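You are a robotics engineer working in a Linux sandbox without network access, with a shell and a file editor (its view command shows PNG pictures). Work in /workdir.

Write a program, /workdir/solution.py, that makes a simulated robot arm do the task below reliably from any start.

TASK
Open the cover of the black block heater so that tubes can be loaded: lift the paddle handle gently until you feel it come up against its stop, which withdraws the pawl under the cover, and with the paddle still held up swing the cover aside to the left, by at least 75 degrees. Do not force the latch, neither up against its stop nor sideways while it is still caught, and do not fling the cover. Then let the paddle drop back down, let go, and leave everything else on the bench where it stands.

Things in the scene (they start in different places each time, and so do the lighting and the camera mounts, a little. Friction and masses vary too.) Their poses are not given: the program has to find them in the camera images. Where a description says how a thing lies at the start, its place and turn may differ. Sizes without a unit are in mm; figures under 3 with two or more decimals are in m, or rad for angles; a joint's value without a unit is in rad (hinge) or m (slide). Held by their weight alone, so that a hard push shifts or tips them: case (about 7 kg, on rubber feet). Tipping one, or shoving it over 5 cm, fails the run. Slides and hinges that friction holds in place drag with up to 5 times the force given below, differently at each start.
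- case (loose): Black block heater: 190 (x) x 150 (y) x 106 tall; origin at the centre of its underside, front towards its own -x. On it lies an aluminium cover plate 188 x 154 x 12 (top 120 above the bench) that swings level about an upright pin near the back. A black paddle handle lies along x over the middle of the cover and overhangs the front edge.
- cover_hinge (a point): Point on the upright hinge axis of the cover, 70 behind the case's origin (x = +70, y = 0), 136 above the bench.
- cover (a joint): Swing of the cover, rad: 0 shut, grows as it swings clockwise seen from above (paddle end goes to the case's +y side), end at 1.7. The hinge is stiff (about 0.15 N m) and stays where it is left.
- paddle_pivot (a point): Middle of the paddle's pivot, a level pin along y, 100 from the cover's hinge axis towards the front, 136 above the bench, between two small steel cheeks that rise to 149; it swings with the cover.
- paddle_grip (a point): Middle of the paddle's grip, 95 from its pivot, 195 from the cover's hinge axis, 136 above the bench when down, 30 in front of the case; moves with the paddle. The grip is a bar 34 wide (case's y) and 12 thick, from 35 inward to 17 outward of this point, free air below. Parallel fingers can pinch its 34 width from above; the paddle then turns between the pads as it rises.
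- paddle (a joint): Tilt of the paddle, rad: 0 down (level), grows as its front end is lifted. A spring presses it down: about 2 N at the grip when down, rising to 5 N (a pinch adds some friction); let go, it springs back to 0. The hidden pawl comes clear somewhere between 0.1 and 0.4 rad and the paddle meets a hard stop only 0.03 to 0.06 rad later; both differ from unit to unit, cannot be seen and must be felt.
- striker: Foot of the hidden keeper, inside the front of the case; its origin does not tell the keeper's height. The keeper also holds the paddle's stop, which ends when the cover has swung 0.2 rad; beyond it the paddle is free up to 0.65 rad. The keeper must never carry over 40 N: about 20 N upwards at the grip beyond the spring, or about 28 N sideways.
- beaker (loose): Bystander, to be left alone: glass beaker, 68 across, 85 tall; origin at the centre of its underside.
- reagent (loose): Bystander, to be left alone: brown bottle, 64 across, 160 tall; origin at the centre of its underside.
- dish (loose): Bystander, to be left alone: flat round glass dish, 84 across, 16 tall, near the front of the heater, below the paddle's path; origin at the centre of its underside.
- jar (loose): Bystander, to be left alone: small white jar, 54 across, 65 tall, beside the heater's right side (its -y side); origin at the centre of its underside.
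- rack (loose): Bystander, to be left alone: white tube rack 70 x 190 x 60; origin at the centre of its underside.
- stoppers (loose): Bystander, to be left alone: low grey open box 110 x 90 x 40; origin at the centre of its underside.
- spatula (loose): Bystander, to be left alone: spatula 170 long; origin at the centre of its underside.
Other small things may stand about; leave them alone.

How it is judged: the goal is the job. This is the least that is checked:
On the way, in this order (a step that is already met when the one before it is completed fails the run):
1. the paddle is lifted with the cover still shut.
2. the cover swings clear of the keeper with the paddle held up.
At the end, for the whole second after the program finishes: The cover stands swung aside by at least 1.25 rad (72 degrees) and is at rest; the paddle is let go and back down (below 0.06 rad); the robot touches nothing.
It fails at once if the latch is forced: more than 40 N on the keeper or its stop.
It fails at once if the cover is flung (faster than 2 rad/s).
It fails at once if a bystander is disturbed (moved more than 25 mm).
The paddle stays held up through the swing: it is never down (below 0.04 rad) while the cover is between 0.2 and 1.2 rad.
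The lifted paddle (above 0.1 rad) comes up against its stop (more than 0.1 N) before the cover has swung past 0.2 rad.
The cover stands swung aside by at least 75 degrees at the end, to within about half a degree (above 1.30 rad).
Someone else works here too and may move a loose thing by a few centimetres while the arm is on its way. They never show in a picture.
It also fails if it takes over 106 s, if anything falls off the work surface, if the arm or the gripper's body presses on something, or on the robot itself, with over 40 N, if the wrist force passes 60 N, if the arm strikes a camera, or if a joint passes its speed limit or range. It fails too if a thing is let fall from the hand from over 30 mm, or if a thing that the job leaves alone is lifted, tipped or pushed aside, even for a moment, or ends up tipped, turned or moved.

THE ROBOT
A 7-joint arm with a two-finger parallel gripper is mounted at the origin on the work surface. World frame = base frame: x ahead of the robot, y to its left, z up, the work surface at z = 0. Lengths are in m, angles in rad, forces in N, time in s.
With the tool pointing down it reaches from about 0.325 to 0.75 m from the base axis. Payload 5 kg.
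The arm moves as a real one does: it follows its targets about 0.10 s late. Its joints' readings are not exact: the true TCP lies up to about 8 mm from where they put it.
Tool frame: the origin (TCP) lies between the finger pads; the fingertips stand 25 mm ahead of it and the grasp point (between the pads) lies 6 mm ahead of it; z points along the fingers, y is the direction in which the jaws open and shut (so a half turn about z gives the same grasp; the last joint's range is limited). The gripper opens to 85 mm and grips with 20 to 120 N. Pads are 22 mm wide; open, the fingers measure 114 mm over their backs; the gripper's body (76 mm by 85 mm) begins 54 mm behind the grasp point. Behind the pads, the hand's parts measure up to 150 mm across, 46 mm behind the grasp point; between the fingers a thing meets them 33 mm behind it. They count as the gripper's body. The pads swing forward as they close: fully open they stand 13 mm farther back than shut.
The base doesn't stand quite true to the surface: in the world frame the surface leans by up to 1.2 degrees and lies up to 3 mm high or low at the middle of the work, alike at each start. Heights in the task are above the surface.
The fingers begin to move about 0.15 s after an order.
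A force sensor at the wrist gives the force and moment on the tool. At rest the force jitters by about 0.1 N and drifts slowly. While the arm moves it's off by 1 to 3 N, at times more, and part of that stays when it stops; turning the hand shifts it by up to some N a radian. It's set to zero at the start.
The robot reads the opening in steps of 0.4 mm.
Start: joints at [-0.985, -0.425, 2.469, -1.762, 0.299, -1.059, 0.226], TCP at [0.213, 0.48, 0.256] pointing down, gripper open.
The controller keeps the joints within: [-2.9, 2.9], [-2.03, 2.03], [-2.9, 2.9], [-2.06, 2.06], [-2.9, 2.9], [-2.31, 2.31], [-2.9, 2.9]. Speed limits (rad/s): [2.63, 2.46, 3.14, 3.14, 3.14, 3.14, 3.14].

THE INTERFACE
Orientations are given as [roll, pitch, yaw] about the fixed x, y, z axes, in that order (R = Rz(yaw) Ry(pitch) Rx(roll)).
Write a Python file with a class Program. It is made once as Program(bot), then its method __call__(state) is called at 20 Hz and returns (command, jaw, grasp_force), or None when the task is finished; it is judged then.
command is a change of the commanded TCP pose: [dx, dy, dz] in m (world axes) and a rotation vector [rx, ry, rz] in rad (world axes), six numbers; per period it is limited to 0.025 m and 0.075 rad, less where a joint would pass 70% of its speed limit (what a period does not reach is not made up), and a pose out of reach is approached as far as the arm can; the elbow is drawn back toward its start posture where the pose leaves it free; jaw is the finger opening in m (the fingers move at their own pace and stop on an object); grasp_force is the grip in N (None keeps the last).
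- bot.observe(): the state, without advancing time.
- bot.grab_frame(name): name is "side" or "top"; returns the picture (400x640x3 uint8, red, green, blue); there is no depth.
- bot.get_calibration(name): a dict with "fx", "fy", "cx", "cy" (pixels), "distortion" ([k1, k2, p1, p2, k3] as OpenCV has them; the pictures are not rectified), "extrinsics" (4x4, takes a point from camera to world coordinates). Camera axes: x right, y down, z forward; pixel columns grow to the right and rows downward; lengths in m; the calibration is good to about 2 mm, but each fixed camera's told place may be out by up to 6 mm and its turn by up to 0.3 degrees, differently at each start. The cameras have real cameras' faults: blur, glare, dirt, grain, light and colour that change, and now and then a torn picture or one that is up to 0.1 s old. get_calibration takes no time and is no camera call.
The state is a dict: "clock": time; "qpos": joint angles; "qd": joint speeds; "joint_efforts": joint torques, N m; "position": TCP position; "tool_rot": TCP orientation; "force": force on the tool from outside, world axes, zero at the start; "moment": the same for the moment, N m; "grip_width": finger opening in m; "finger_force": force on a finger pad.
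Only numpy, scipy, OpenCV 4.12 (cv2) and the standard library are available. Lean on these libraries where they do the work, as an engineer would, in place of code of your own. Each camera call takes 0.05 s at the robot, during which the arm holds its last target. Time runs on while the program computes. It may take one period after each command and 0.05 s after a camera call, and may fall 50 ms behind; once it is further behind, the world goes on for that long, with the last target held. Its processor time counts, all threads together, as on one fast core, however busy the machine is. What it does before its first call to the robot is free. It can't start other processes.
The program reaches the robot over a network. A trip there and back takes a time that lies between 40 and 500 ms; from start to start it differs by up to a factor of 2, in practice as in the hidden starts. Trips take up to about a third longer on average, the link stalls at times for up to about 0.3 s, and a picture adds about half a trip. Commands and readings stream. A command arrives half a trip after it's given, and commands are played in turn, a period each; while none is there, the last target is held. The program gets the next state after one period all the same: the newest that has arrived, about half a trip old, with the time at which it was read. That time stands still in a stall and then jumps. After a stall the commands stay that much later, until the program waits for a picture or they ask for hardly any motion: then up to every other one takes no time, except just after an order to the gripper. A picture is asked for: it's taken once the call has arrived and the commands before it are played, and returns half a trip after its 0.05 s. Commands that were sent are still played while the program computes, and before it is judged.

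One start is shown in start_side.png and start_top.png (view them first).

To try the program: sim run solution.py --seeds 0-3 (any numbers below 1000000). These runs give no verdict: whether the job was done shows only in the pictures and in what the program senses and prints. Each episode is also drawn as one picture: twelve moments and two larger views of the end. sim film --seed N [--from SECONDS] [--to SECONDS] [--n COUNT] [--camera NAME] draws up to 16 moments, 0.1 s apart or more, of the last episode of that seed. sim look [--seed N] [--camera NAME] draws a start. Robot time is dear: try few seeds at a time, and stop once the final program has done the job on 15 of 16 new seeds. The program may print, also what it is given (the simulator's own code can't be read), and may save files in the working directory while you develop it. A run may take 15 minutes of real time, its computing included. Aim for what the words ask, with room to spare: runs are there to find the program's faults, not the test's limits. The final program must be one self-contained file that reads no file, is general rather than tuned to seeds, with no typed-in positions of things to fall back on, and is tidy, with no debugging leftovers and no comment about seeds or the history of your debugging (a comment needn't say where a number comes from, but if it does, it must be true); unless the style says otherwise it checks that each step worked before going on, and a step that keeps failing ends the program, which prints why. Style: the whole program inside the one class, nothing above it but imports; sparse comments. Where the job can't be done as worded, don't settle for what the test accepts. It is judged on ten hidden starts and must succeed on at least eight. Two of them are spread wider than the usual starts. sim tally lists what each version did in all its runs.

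View /workdir/start_side.png

View /workdir/start_top.png

```bash
cd /workdir; ls -la; sim --help; sim run --help; sim look --help; sim film --help; nproc; python3 -V
```

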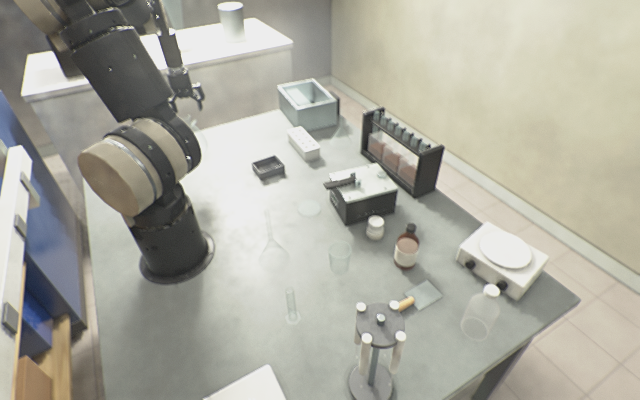

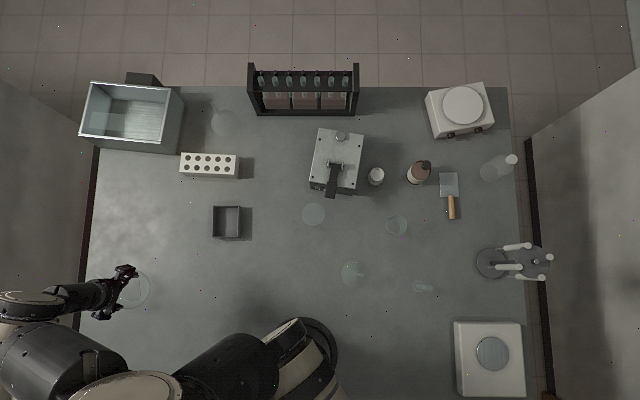

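```text
total 692
drwxr-xr-x  3 agent agent   4096 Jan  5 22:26 .
drwxr-xr-x 23 root  root    4096 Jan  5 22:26 ..
drwxr-xr-x  2 agent agent   4096 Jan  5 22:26 pics
-rw-r--r--  1 agent agent 344339 Jan  1  1970 start_side.png
-rw-r--r--  1 agent agent 345124 Jan  1  1970 start_top.png
usage: sim [-h] {run,look,film,tally} ...

positional arguments:
  {run,look,film,tally}

options:
  -h, --help            show this help message and exit
usage: sim run [-h] [--seeds SEEDS] [--film] program

positional arguments:
  program

options:
  -h, --help     show this help message and exit
  --seeds SEEDS
  --film
usage: sim look [-h] [--seed SEED] [--camera CAMERA]

options:
  -h, --help       show this help message and exit
  --seed SEED
  --camera CAMERA
usage: sim film [-h] [--seed SEED] [--from START] [--to STOP] [--n N]
                [--camera CAMERA]

options:
  -h, --help       show this help message and exit
  --seed SEED
  --from START
  --to STOP
  --n N
  --camera CAMERA
4
Python 3.13.15
```

```bash
cd /workdir; mkdir -p data; cat > collect.py <<'E'
import numpy as np, cv2, pickle, time, os
class Program:
    def __init__(s, bot):
        s.bot=bot
    def __call__(s, st):
        b=s.bot; d={'st':st}
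        for n in ('top','side'):
            d[n+'_cal']=b.get_calibration(n)
            d[n]=[]
            for i in range(3):
                d[n].append(b.grab_frame(n)); print(n,b.observe()['clock'])
        k='%.6f'%abs(np.array(d['top_cal']['extrinsics'])[:3,3].sum())
        pickle.dump(d,open('data/%s.pkl'%k,'wb'))
        print(k)
        if len(os.listdir('data'))<2: print(st,d['top_cal'],d['side_cal'])
        return None
E
time sim run collect.py --seeds 0-7; ls data pics
```

```text
seed 0: ran (3.88 s)
  peaks (forces smoothed over 0.04 s; joint_speed as a share of its limit): {'wrist_N': 0.02, 'joint_speed': 0.0}
  printed:
    top 0.2667
    top 0.7083
    top 1.1417
    side 1.5583
    side 2.0
    side 2.4583
    1.493527
seed 1: ran (4.03 s)
  peaks (forces smoothed over 0.04 s; joint_speed as a share of its limit): {'wrist_N': 0.02, 'joint_speed': 0.0}
  printed:
    top 0.3083
    top 0.75
    top 1.225
    side 1.6833
    side 2.125
    side 2.6
    1.507948
seed 2: ran (3.57 s)
  peaks (forces smoothed over 0.04 s; joint_speed as a share of its limit): {'wrist_N': 0.02, 'joint_speed': 0.0}
  printed:
    top 0.275
    top 0.65
    top 1.025
    side 1.425
    side 1.775
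    side 2.15
    1.541576
    {'clock': 0.0, 'qpos': array([-0.9853724 , -0.42487473,  2.46956084, -1.76269934,  0.29894025,
           -1.05867901,  0.22580255]), 'qd': array([ 1.20672452e-03,  6.42758357e-04,  1.22330030e-03, -1.29085976e-03,
            9.28245045e-04,  5.84420313e-05,  2.63150515e-04]), 'joint_efforts': array([-5.97196283e-01,  6.08758818e+01, -1.16527070e+01,  2.31967538e+01,
           -1.89670081e+00, -2.37081559e-02, -5.99297539e-04]), 'position': array([0.21295459, 0.479624  , 0.2561659 ]), 'tool_rot': array([3.14151852e+00, 4.53902690e-04, 1.15300049e+00]), 'force': array([0., 0., 0.]), 'moment': array([ 0.00089702,  0.00467983, -0.00254881]), 'finger_force': 0.0, 'grip_width': 0.085272} {'fx': 381.5944444444445, 'fy': 381.5944444444445, 'cx': 319.5, 'cy': 199.5, 'distortion': array([0., 0., 0., 0., 0.]), 'extrinsics': array([[-0.09746052, -0.97407711,  0.20414512,  0.26104574],
           [-0.99522737,  0.09437898, -0.02480085, -0.04557574],
           [ 0.00489093, -0.20558792, -0.97862643,  1.32610632],
           [ 0.        ,  0.        ,  0.        ,  1.        ]])} {'fx': 366.73, 'fy': 366.79, 'cx': 320.78, 'cy': 191.74, 'distortion': array([-3.283e-02,  3.659e-02, -2.300e-04,  3.000e-05, -1.260e-02]), 'extrinsics': array([[ 0.85630388, -0.33437608,  0.39361949,  0.03645269],
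           [-0.5164493 , -0.5615628 ,  0.646473  , -0.88336452],
           [ 0.00487696, -0.75686185, -0.6535567 ,  0.91583323],
           [ 0.        ,  0.        ,  0.        ,  1.        ]])}
seed 3: ran (4.64 s)
  peaks (forces smoothed over 0.04 s; joint_speed as a share of its limit): {'wrist_N': 0.02, 'joint_speed': 0.0}
  printed:
    top 0.3833
    top 0.9167
    top 1.45
    side 2.0333
    side 2.6
    side 3.1667
    1.538663
seed 4: ran (3.57 s)
  peaks (forces smoothed over 0.04 s; joint_speed as a share of its limit): {'wrist_N': 0.02, 'joint_speed': 0.0}
  printed:
    top 0.2667
    top 0.6417
    top 1.025
    side 1.4
    side 1.7833
    side 2.1667
    1.499337
seed 5: ran (4.26 s)
  peaks (forces smoothed over 0.04 s; joint_speed as a share of its limit): {'wrist_N': 0.02, 'joint_speed': 0.0}
  printed:
    top 0.4833
    top 0.9333
    top 1.4083
    side 1.8667
    side 2.3667
    side 2.8167
    1.520633
seed 6: ran (3.91 s)
  peaks (forces smoothed over 0.04 s; joint_speed as a share of its limit): {'wrist_N': 0.02, 'joint_speed': 0.0}
  printed:
    top 0.2917
    top 0.675
    top 1.2917
    side 1.6917
    side 2.0917
    side 2.4917
    1.524084
seed 7: ran (4.09 s)
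  peaks (forces smoothed over 0.04 s; joint_speed as a share of its limit): {'wrist_N': 0.02, 'joint_speed': 0.0}
  printed:
    top 0.3083
    top 0.7583
    top 1.2417
    side 1.725
    side 2.1833
    side 2.6583
    1.479230
8 run
data:
1.479230.pkl
1.493527.pkl
1.499337.pkl
1.507948.pkl
1.520633.pkl
1.524084.pkl
1.538663.pkl
1.541576.pkl

pics:

real	0m16.943s
user	0m0.031s
sys	0m0.000s
```

```bash
cd /workdir; cat > view.py <<'E'
import numpy as np, cv2, pickle, glob
def proj(c,P):
    T=np.linalg.inv(c['extrinsics']);K=np.array([[c['fx'],0,c['cx']],[0,c['fy'],c['cy']],[0,0,1]])
    return cv2.projectPoints(np.array(P,float).reshape(-1,3),cv2.Rodrigues(T[:3,:3])[0],T[:3,3],K,c['distortion'])[0].reshape(-1,2)
for n in('top','side'):
    t=[]
    for f in sorted(glob.glob('data/*.pkl')):
        d=pickle.load(open(f,'rb'))
        u,v=proj(d[n+'_cal'],[.62,-.05,.1])[0].astype(int)
        im=np.median(d[n],0).astype('uint8')[v-70:v+70,u-80:u+80,::-1]
        t.append(cv2.resize(im,None,fx=3,fy=3,interpolation=cv2.INTER_CUBIC))
    cv2.imwrite('pics/%s.png'%n,np.vstack([np.hstack(t[:4]),np.hstack(t[4:8])]))
E
python3 view.py; sim look --seed 0; sim look --seed 0 --camera foo
```

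View /workdir/pics/top.png

View /workdir/pics/side.png

```text
picture: /workdir/pics/look_1.png
refused: cameras: side, top
```

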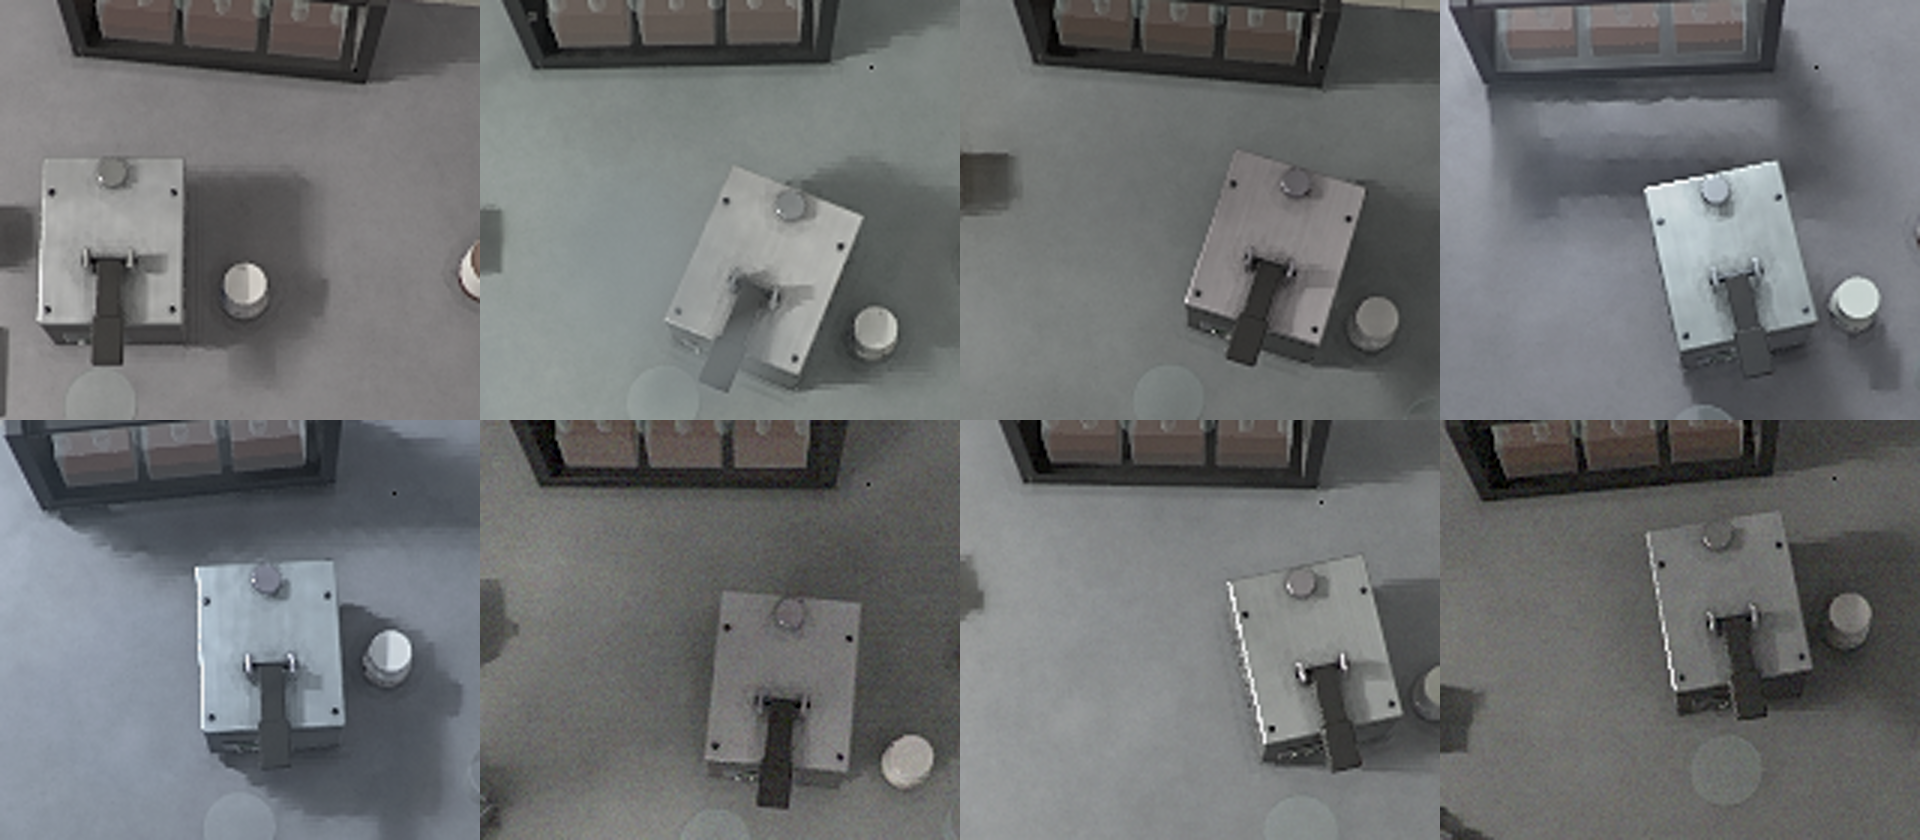

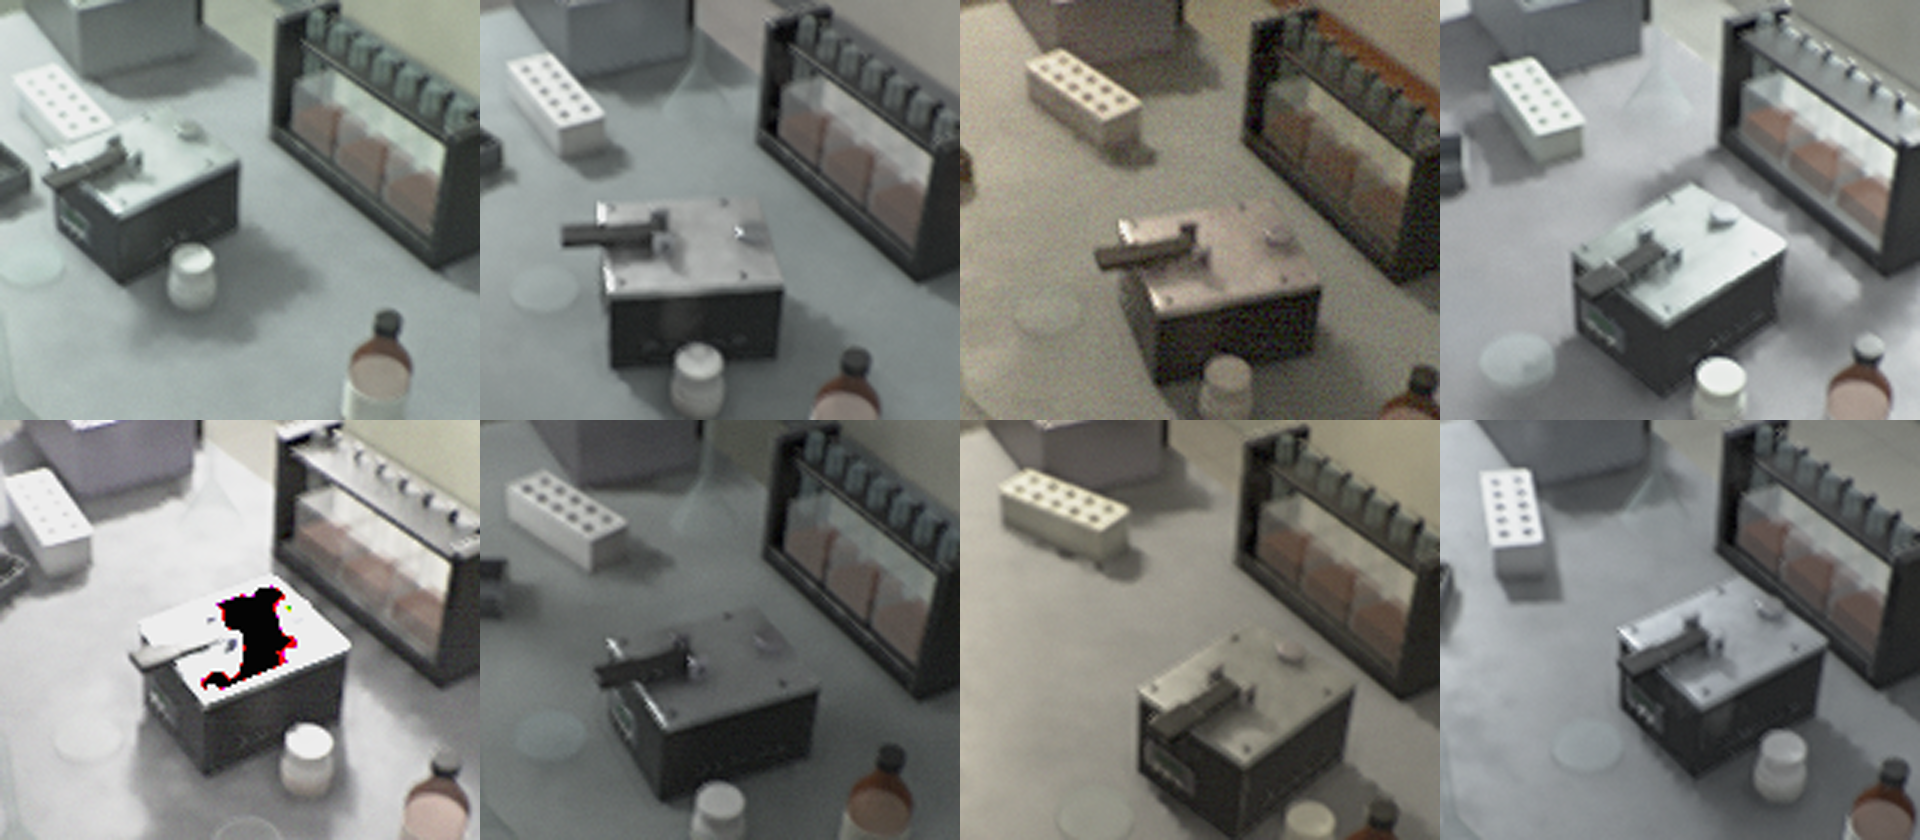

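```bash
cd /workdir; cat > vis.py <<'E'
import cv2
import numpy as np
from scipy.ndimage import map_coordinates
from scipy.optimize import least_squares, minimize
from scipy.spatial.transform import Rotation


class Program:
    # Boxes (low corner, high corner) in the case's frame.
    BODY = np.array([[-.095, -.075, .004], [.095, .075, .106]])
    COVER = np.array([[-.094, -.077, .108], [.094, .077, .120]])
    PADDLE = np.array([[-.142, -.017, .130], [-.030, .017, .142]])
    CAMERAS = ("top", "side")

    #VIS
    @staticmethod
    def turn(yaw):
        c, s = np.cos(yaw), np.sin(yaw)
        return np.array([[c, -s, 0], [s, c, 0], [0, 0, 1.]])

    def project(self, name, points):
        c = self.cal[name]
        pose = np.asarray(c["extrinsics"])
        p = (points - pose[:3, 3]) @ pose[:3, :3]
        x, y = p[..., 0] / p[..., 2], p[..., 1] / p[..., 2]
        k1, k2, p1, p2, k3 = c["distortion"]
        r = x * x + y * y
        k = 1 + r * (k1 + r * (k2 + r * k3))
        return np.stack([c["fx"] * (x * k + 2 * p1 * x * y + p2 * (r + 2 * x * x)) + c["cx"],
                         c["fy"] * (y * k + p1 * (r + 2 * y * y) + 2 * p2 * x * y) + c["cy"]], -1)

    def outline(self, name, pose, step):
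        """Points on the heater's edges that this camera sees, and their directions."""
        eye = (np.asarray(self.cal[name]["extrinsics"])[:3, 3] - [pose[0], pose[1], 0]) @ self.turn(pose[2])
        boxes = (self.BODY, self.COVER, self.PADDLE)
        points, tangents = [], []
        for box in boxes:
            for axis, i, j in np.ndindex(3, 2, 2):
                length = box[1, axis] - box[0, axis]
                start = box[np.roll([0, i, j], axis), [0, 1, 2]]
                if length < .02 or start[2] == self.BODY[1, 2]:
                    continue
                n = round(length / step)
                points += [start + np.eye(3)[axis] * length * (k + .5) / n for k in range(n)]
                tangents += [np.eye(3)[axis]] * n
        points, tangents = np.array(points), np.array(tangents)
        seen = np.ones(len(points), bool)
        for box in boxes:
            t = (box[:, None] + [[[3e-4]], [[-3e-4]]] - points) / (eye - points)
            seen &= np.maximum(t.min(0).max(1), 0) > t.max(0).min(1)
        return points[seen], tangents[seen]

    @staticmethod
    def gradient(grey, blur):
        smooth = np.log(cv2.GaussianBlur(grey, (0, 0), blur) + 20)
        g = np.array([cv2.Sobel(smooth, cv2.CV_32F, *d, scale=blur / 8) for d in ((1, 0), (0, 1))])
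        return g / (np.hypot(*g) + .03)

    def match(self, name, grad, outline, xy, yaw, order=1):
        """How well the picture's edges follow the outline, for one place or many."""
        points, tangents = (a @ self.turn(yaw).T for a in outline)
        points = points + np.insert(np.atleast_2d(xy), 2, 0, axis=1)[:, None]
        uv = self.project(name, points)
        t = self.project(name, points + .002 * tangents) - uv
        t /= np.linalg.norm(t, axis=-1, keepdims=True)
        gx, gy = (map_coordinates(g, [uv[..., 1], uv[..., 0]], order=order) for g in grad)
        return np.mean(abs(gx * t[..., 1] - gy * t[..., 0]) - abs(gx * t[..., 0] + gy * t[..., 1]), -1)

    def candidates(self, greys):
        """Likely poses, from level edges in pictures warped onto the planes they lie in."""
        cell, half = .004, 45
        xs, ys = np.arange(.15, 1.1, cell), np.arange(-.65, .65, cell)
        grid = np.stack(np.meshgrid(xs, ys, [0.], indexing="ij"), -1)[:, :, 0]
        planes, yaws, scores = {}, np.arange(-1.2, 1.21, .05), []
        for yaw in yaws:
            score = 0
            for name, grey in greys.items():
                points, tangents = (a @ self.turn(yaw).T for a in self.outline(name, (xs.mean(), 0, yaw), .012))
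                edges = {}
                for p, t in zip(points, tangents):
                    if t[2]:
                        continue
                    if (name, p[2]) not in planes:
                        uv = self.project(name, grid + [0, 0, p[2]]).astype(np.float32)
                        flat = cv2.remap(grey, uv, None, cv2.INTER_LINEAR, borderMode=cv2.BORDER_REPLICATE)
                        planes[name, p[2]] = self.gradient(flat, 1.2)
                    key = (p[2], *t)
                    if key not in edges:
                        gy, gx = planes[name, p[2]]
                        tx, ty = t[:2].tolist()
                        edges[key] = abs(gx * ty - gy * tx) - abs(gx * tx + gy * ty)
                    i, j = np.round(p[:2] / cell).astype(int)
                    score = score + edges[key][half + i:i - half, half + j:j - half] / len(points)
            scores.append(score)
        scores, found = np.array(scores), []
        for _ in range(4):
            k, i, j = np.unravel_index(scores.argmax(), scores.shape)
            found.append(np.array([xs[half + i], ys[half + j], yaws[k]]))
            scores[max(k - 3, 0):k + 4, max(i - 3, 0):i + 4, max(j - 3, 0):j + 4] = -1
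        return found

    def refine(self, grads, pose):
        """Fit each camera on its own, since their told places disagree."""
        fits = {}
        near = np.stack(np.meshgrid(*[np.arange(-.014, .0141, .002)] * 2), -1).reshape(-1, 2) + pose[:2]
        for name, grad in grads.items():
            outline = self.outline(name, pose, .005)
            start = np.r_[near[self.match(name, grad, outline, near, pose[2]).argmax()], pose[2]]
            fit = minimize(lambda p: -self.match(name, grad, outline, p[:2], p[2])[0], start, method="Nelder-Mead",
                           options=dict(initial_simplex=start + np.r_[[[0, 0, 0]], np.diag([.002, .002, .02])],
                                        xatol=2e-4, fatol=1e-3))
            fits[name] = (fit.x, -fit.fun)
        return fits
    #END
E
cat > tv.py <<'E'
import pickle,glob,time,sys,cv2,numpy as np
from vis import Program
np.set_printoptions(precision=4,suppress=True)
T={'top':[],'side':[]};A={}
for f in sorted(glob.glob('data/*.pkl')):
    d=pickle.load(open(f,'rb'));P=Program();P.cal={n:d[n+'_cal'] for n in P.CAMERAS}
    t=time.process_time()
    g={n:np.median(d[n],0).mean(2).astype('float32') for n in P.CAMERAS}
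    gr={n:P.gradient(g[n],.8) for n in g}
    c=P.candidates(g);t1=time.process_time()-t
    F=[P.refine(gr,p) for p in c];s=[sum(v[1] for v in x.values()) for x in F];b=F[np.argmax(s)]
    print(f,np.array(s),b['top'][0],b['side'][0]-b['top'][0],'%.2f %.2f'%(b['top'][1],b['side'][1]),'t %.2f %.2f'%(t1,time.process_time()-t))
    for n in g:
        p=b[n][0];uv=P.project(n,P.outline(n,p,.008)[0]@P.turn(p[2]).T+[p[0],p[1],0])
        u,v=uv.mean(0).astype(int)-48
        im=cv2.resize(np.median(d[n],0).astype('uint8')[v:v+96,u:u+96,::-1],None,fx=5,fy=5,interpolation=cv2.INTER_CUBIC)
        for q in (uv-[u,v]+.5)*5-.5: cv2.circle(im,tuple(np.round(q).astype(int)),1,(0,0,255),-1)
        T[n].append(im)
    p=b['top'][0]
    for z in(.12,.142):
        G=np.stack(np.meshgrid(np.arange(.12,-.17,-.0005),np.arange(.11,-.11,-.0005),[z],indexing='ij'),-1)[:,:,0]
        A.setdefault(z,[]).append(cv2.remap(g['top'],P.project('top',G@P.turn(p[2]).T+[p[0],p[1],0]).astype('float32'),None,cv2.INTER_CUBIC))
for n,t in T.items(): cv2.imwrite('pics/%s.png'%n,np.vstack([np.hstack(t[:4]),np.hstack(t[4:8])]))
cv2.imwrite('pics/avg.png',np.hstack([np.mean(a,0) for a in A.values()])*1.3)
E
python3 tv.py
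```

View /workdir/pics/top.png

View /workdir/pics/side.png

View /workdir/pics/avg.png

```text
data/1.479230.pkl [1.0404 1.0396 1.0388 0.8527] [0.5703 0.0883 0.1122] [-0.0043  0.0025 -0.0243] 0.57 0.48 t 0.58 0.79
data/1.493527.pkl [0.9446 0.9417 0.7617 0.605 ] [ 0.5534 -0.093  -0.4143] [-0.0114 -0.0035  0.0108] 0.48 0.46 t 0.56 0.75
data/1.499337.pkl [1.0262 1.0262 0.8053 0.6702] [ 0.586  -0.1348 -0.2228] [ 0.0003 -0.0008 -0.0083] 0.54 0.49 t 0.56 0.75
data/1.507948.pkl [1.0517 1.0679 1.0464 1.0723] [ 0.5656 -0.1008  0.1688] [ 0.0027 -0.016   0.0097] 0.58 0.50 t 0.57 0.79
data/1.520633.pkl [0.9619 0.968  0.9565 0.9589] [ 0.6003 -0.0773 -0.0608] [ 0.0014  0.0053 -0.0084] 0.49 0.48 t 0.56 0.76
data/1.524084.pkl [1.0591 1.0567 1.0591 1.0576] [ 0.5639 -0.1166 -0.0803] [ 0.003   0.0038 -0.0022] 0.58 0.48 t 0.55 0.74
data/1.538663.pkl [0.9228 0.8795 0.9228 0.7459] [ 0.5994 -0.1716  0.2306] [-0.0016  0.0007  0.0008] 0.44 0.48 t 0.56 0.77
data/1.541576.pkl [1.0826 1.0806 1.0957 1.0824] [ 0.6469 -0.1013  0.0801] [-0.0019  0.0055 -0.0014] 0.57 0.53 t 0.55 0.75
[ WARN:0@7.092] global loadsave.cpp:1063 imwrite_ Unsupported depth image for selected encoder is fallbacked to CV_8U.
```

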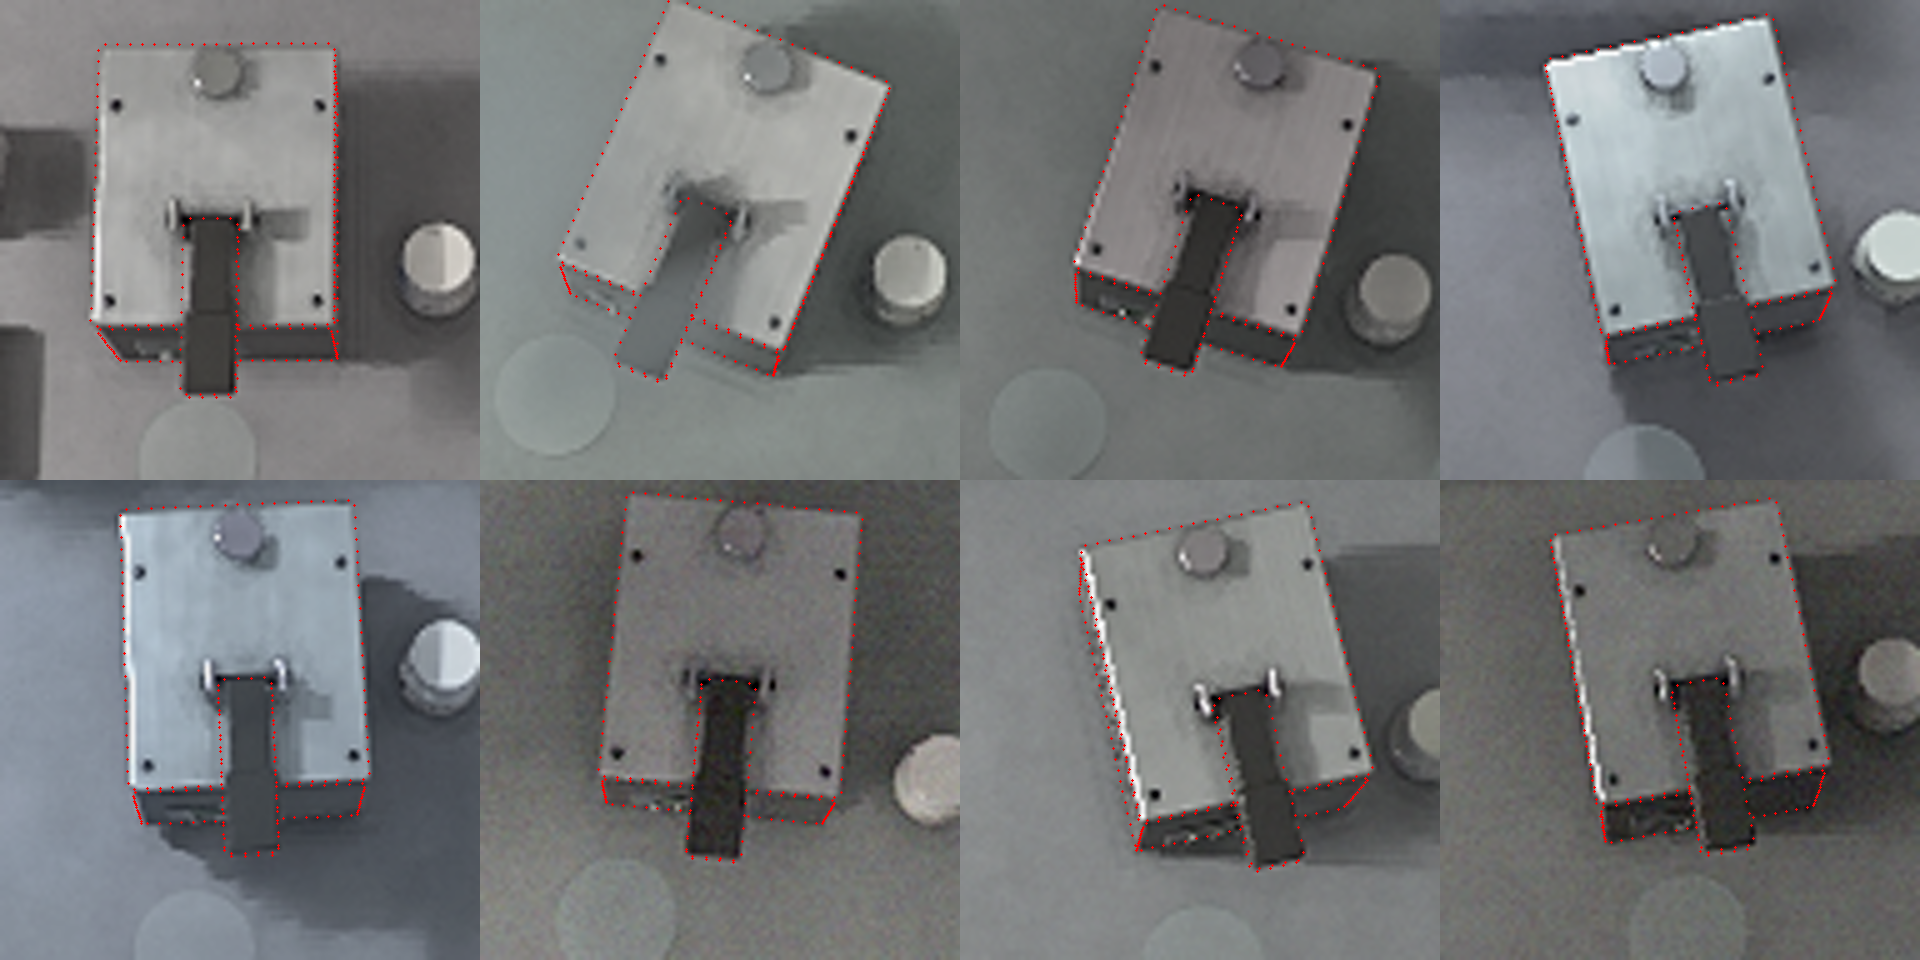

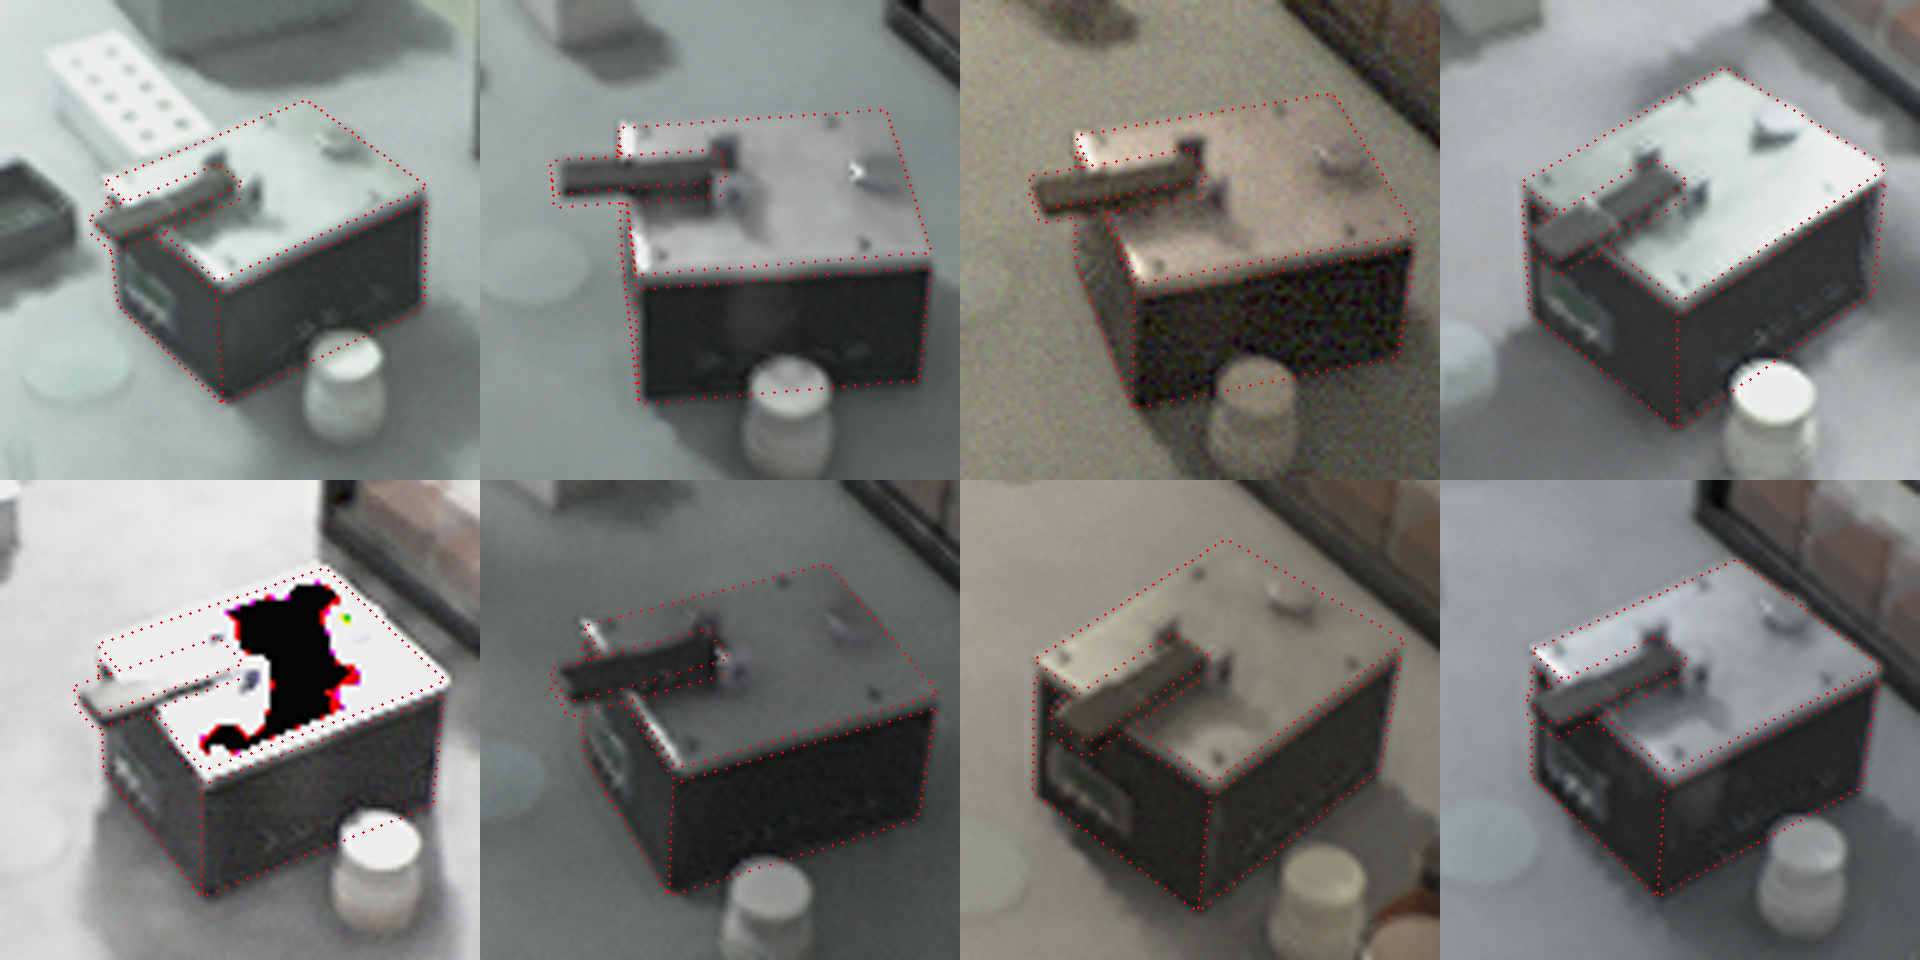

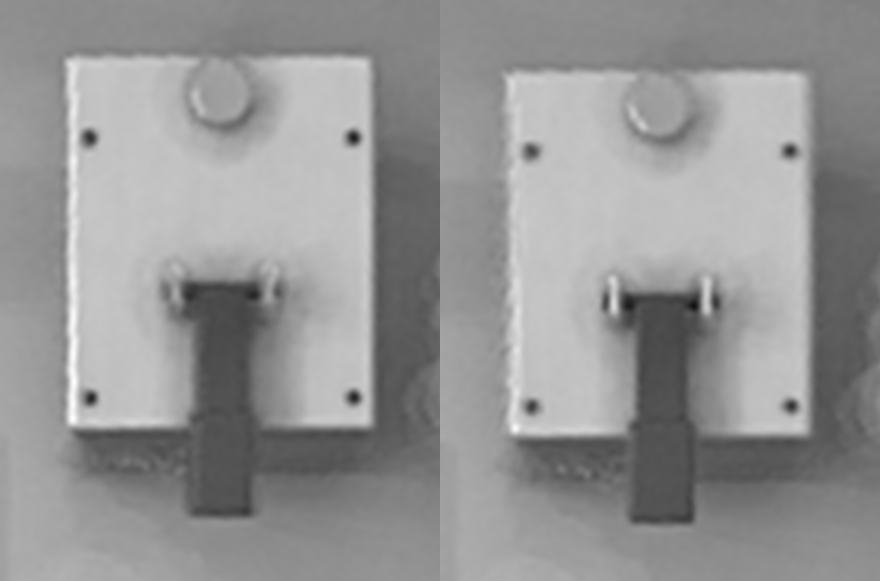

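```bash
cd /workdir; mkdir -p log; python3 - <<'E'
s=open('vis.py').read()
s=s.replace("[[-.094, -.077, .108], [.094, .077, .120]]","[[-.096, -.077, .108], [.092, .077, .120]]")
s=s.replace("    PADDLE = np.array([[-.142, -.017, .130], [-.030, .017, .142]])","    GRIP = np.array([[-.142, -.017, .130], [-.090, .017, .142]])\n    NECK = np.array([[-.092, -.013, .131], [-.028, .013, .141]])")
s=s.replace("self.COVER, self.PADDLE)","self.COVER, self.GRIP, self.NECK)")
open('vis.py','w').write(s)
open('exp1.py','w').write("import pickle\n"+s+'''
    def __init__(self, bot):
        self.bot=bot; self.cal={n:bot.get_calibration(n) for n in self.CAMERAS}
        self.jaw=.085; self.job=self.run(); self.log=[]; self.ph='start'; self.pics=[]
    def __call__(self, st):
        self.st=st
        try: return next(self.job)
        except StopIteration:
            k='%.6f'%abs(np.array(self.cal['top']['extrinsics'])[:3,3].sum()); print(k)
            pickle.dump((self.log,self.pics,self.cal),open('log/%s.pkl'%k,'wb'))
    def step(self,p,yaw=None):
        yaw=self.yaw if yaw is None else yaw
        c=np.r_[p-self.p,0,0,yaw-self.yaw]; self.p=np.array(p); self.yaw=yaw
        self.log.append(dict(self.st,p=self.p,yaw=yaw,ph=self.ph))
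        yield c,self.jaw,20.
    def wait(self,t):
        for _ in range(round(t*20)): yield from self.step(self.p)
    def move(self,p,yaw=None,v=.15):
        yaw=self.yaw if yaw is None else yaw
        p0,y0=self.p,self.yaw
        n=int(20*max(np.linalg.norm(p-p0)/v,abs(yaw-y0)/.5,.6))
        for u in np.arange(1,n+1)/n:
            u=u*u*(3-2*u); yield from self.step(p0+(p-p0)*u,y0+(yaw-y0)*u)
    def look(self):
        im={n:self.bot.grab_frame(n) for n in self.CAMERAS}; self.pics.append(im)
        g={n:im[n].mean(2).astype('float32') for n in im}; gr={n:self.gradient(g[n],.8) for n in g}
        b=max((self.refine(gr,p) for p in self.candidates(g)),key=lambda x:sum(v[1] for v in x.values()))
        print(b); return b['top'][0]
    def touch(self,d,dist):
        yield from self.wait(.8)
        f0=self.st['force'].copy()
        for i in range(int(dist/.0002)):
            yield from self.step(self.p+d*.0002)
            if (f0-self.st['force'])@d>4: break
        q=self.st['position'].copy()
        yield from self.wait(1)
        return q
    def run(self):
        self.p=self.st['position'].copy(); self.yaw=self.st['tool_rot'][2]
        c=self.look(); R=self.turn(c[2]); o=np.r_[c[:2],0]; W=lambda *a:o+R@a
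        self.jaw=0
        yield from self.move(W(-.13,0,.28),c[2])
        yield from self.move(W(-.13,0,.195))
        yield from self.wait(.5)
        c2=self.look()
        if np.linalg.norm(c2[:2]-c[:2])>.01: return
        yield from self.move(W(-.125,0,.182))
        self.ph='top'; q=yield from self.touch(np.array([0,0,-1.]),.03); dz=q[2]-.167; print('dz',dz)
        self.ph='mv'
        yield from self.move(W(-.125,0,.175+dz));yield from self.move(W(-.173,0,.175+dz));yield from self.move(W(-.173,0,.146+dz))
        self.ph='front'; q=yield from self.touch(R[:,0],.04); dx=(q-o)@R[:,0]+.153; print('dx',dx)
        self.ph='mv'
        o=W(dx,0,dz)
        yield from self.move(W(-.163,0,.142)); self.jaw=.085; yield from self.wait(1.2)
        yield from self.move(W(-.125,0,.142),v=.04); yield from self.wait(.8)
        self.ph='close'; f0=self.st['force'].copy()
        for i in range(130):
            self.jaw=max(.065-i*.0004,.02)
            f=(self.st['force']-f0)@R
            yield from self.step(self.p+R[:,1]*np.clip(f[1]*.0001,-.004,.004)*.05)
        self.pics.append({n:self.bot.grab_frame(n) for n in self.CAMERAS})
        self.ph='lift'; p0=self.p
        for a in np.arange(0,.5,.0012):
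            yield from self.step(p0+R@[.095*(1-np.cos(a)),0,.095*np.sin(a)])
            if (f0-self.st['force'])[2]>10: break
        print('a',a)
        self.ph='hold'; yield from self.wait(1)
        self.ph='down'
        for a in np.r_[np.arange(a,a-.05,-.0012),np.arange(a-.05,0,-.006)]:
            yield from self.step(p0+R@[.095*(1-np.cos(a)),0,.095*np.sin(a)])
        self.jaw=.07; yield from self.wait(1)
''')
E
cat > plot.py <<'E'
import pickle,sys,numpy as np,cv2
def panel(t,ys,title,ph,W=1500,H=210):
    im=np.full((H,W,3),255,'uint8');ys=np.array(ys).reshape(len(t),-1);lo,hi=ys.min(),ys.max()+1e-9
    X=lambda t_:(60+(t_-t[0])/(t[-1]-t[0])*(W-70));Y=lambda y:H-15-(y-lo)/(hi-lo)*(H-35)
    st=10**np.floor(np.log10((hi-lo)/3));st*=5 if (hi-lo)/st>20 else 2 if (hi-lo)/st>10 else 1
    for y in np.arange(np.ceil(lo/st)*st,hi,st): cv2.line(im,(60,int(Y(y))),(W,int(Y(y))),(220,)*3);cv2.putText(im,'%.3g'%round(y,6),(2,int(Y(y))+4),0,.4,0)
    for x in np.arange(np.ceil(t[0]),t[-1],2): cv2.putText(im,'%d'%x,(int(X(x)),H-2),0,.35,0)
    for i in range(1,len(t)):
        if ph[i]!=ph[i-1]: cv2.line(im,(int(X(t[i])),0),(int(X(t[i])),H),(170,)*3);cv2.putText(im,ph[i],(int(X(t[i])),26),0,.4,0)
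    for k,y in enumerate(ys.T): cv2.polylines(im,[np.c_[X(t),Y(y)].astype('int32')],False,[(0,0,220),(0,150,0),(220,0,0)][k],1,cv2.LINE_AA)
    cv2.putText(im,title,(70,12),0,.45,0);return im
if __name__=='__main__':
  out=[]
  for k in sys.argv[2:]:
    L=pickle.load(open('log/%s.pkl'%k,'rb'))[0];L=[l for l in L if l['ph'] not in('start','approach')]
    g=lambda n:np.array([l[n] for l in L]);t=g('clock');y=g('tool_rot')[:,2];ph=g('ph')
    loc=lambda v:np.c_[v[:,0]*np.cos(y)+v[:,1]*np.sin(y),-v[:,0]*np.sin(y)+v[:,1]*np.cos(y),v[:,2]]
    P=dict(f=(loc(g('force')),'force xyz=rgb'),m=(loc(g('moment')),'moment'),e=(np.clip(loc(g('p')-g('position'))*1e3,-4,4),'cmd-pos mm'),w=(np.c_[g('grip_width')*1e3,g('finger_force')],'width, ff'),z=(g('position')[:,2]*1e3,'z'))
    for c in sys.argv[1]: out.append(panel(t,P[c][0],k+' '+P[c][1],ph))
  cv2.imwrite('pics/plot.png',np.vstack(out))
E
sim run exp1.py --seeds 0-1
```

```text
seed 0: ran (56.79 s, 1.68 s of it while the program computed)
  peaks (forces smoothed over 0.04 s; joint_speed as a share of its limit): {'wrist_N': 28.93, 'joint_speed': 0.84}
  printed:
    {'top': (array([ 0.55445371, -0.09330596, -0.41427889]), np.float64(0.4910540099569928)), 'side': (array([ 0.54388648, -0.09782509, -0.40417815]), np.float64(0.43109272735834997))}
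    {'top': (array([ 0.55510155, -0.09396778, -0.4113093 ]), np.float64(0.36208643492470827)), 'side': (array([ 0.54819442, -0.09812861, -0.48472189]), np.float64(0.4028628125405819))}
    dz 0.00128664409359458
    dx -0.0037602447542938733
    a 0.3828
    1.493527
seed 1: ran (10.24 s, 1.75 s of it while the program computed)
  peaks (forces smoothed over 0.04 s; joint_speed as a share of its limit): {'wrist_N': 5.46, 'joint_speed': 0.64}
  printed:
    {'top': (array([ 0.56665605, -0.1006518 ,  0.17319721]), np.float64(0.5498350577734908)), 'side': (array([ 0.56840389, -0.11688805,  0.18135911]), np.float64(0.4747812530198286))}
    {'top': (array([ 0.54452474, -0.1015317 ,  0.16045688]), np.float64(0.12977918997229368)), 'side': (array([ 0.56760508, -0.11742143,  0.18393575]), np.float64(0.4614865527124753))}
    1.507948
seed 0 drawn, picture: /workdir/pics/film_10_0.png
seed 1 drawn, picture: /workdir/pics/film_10_1.png
2 run
```

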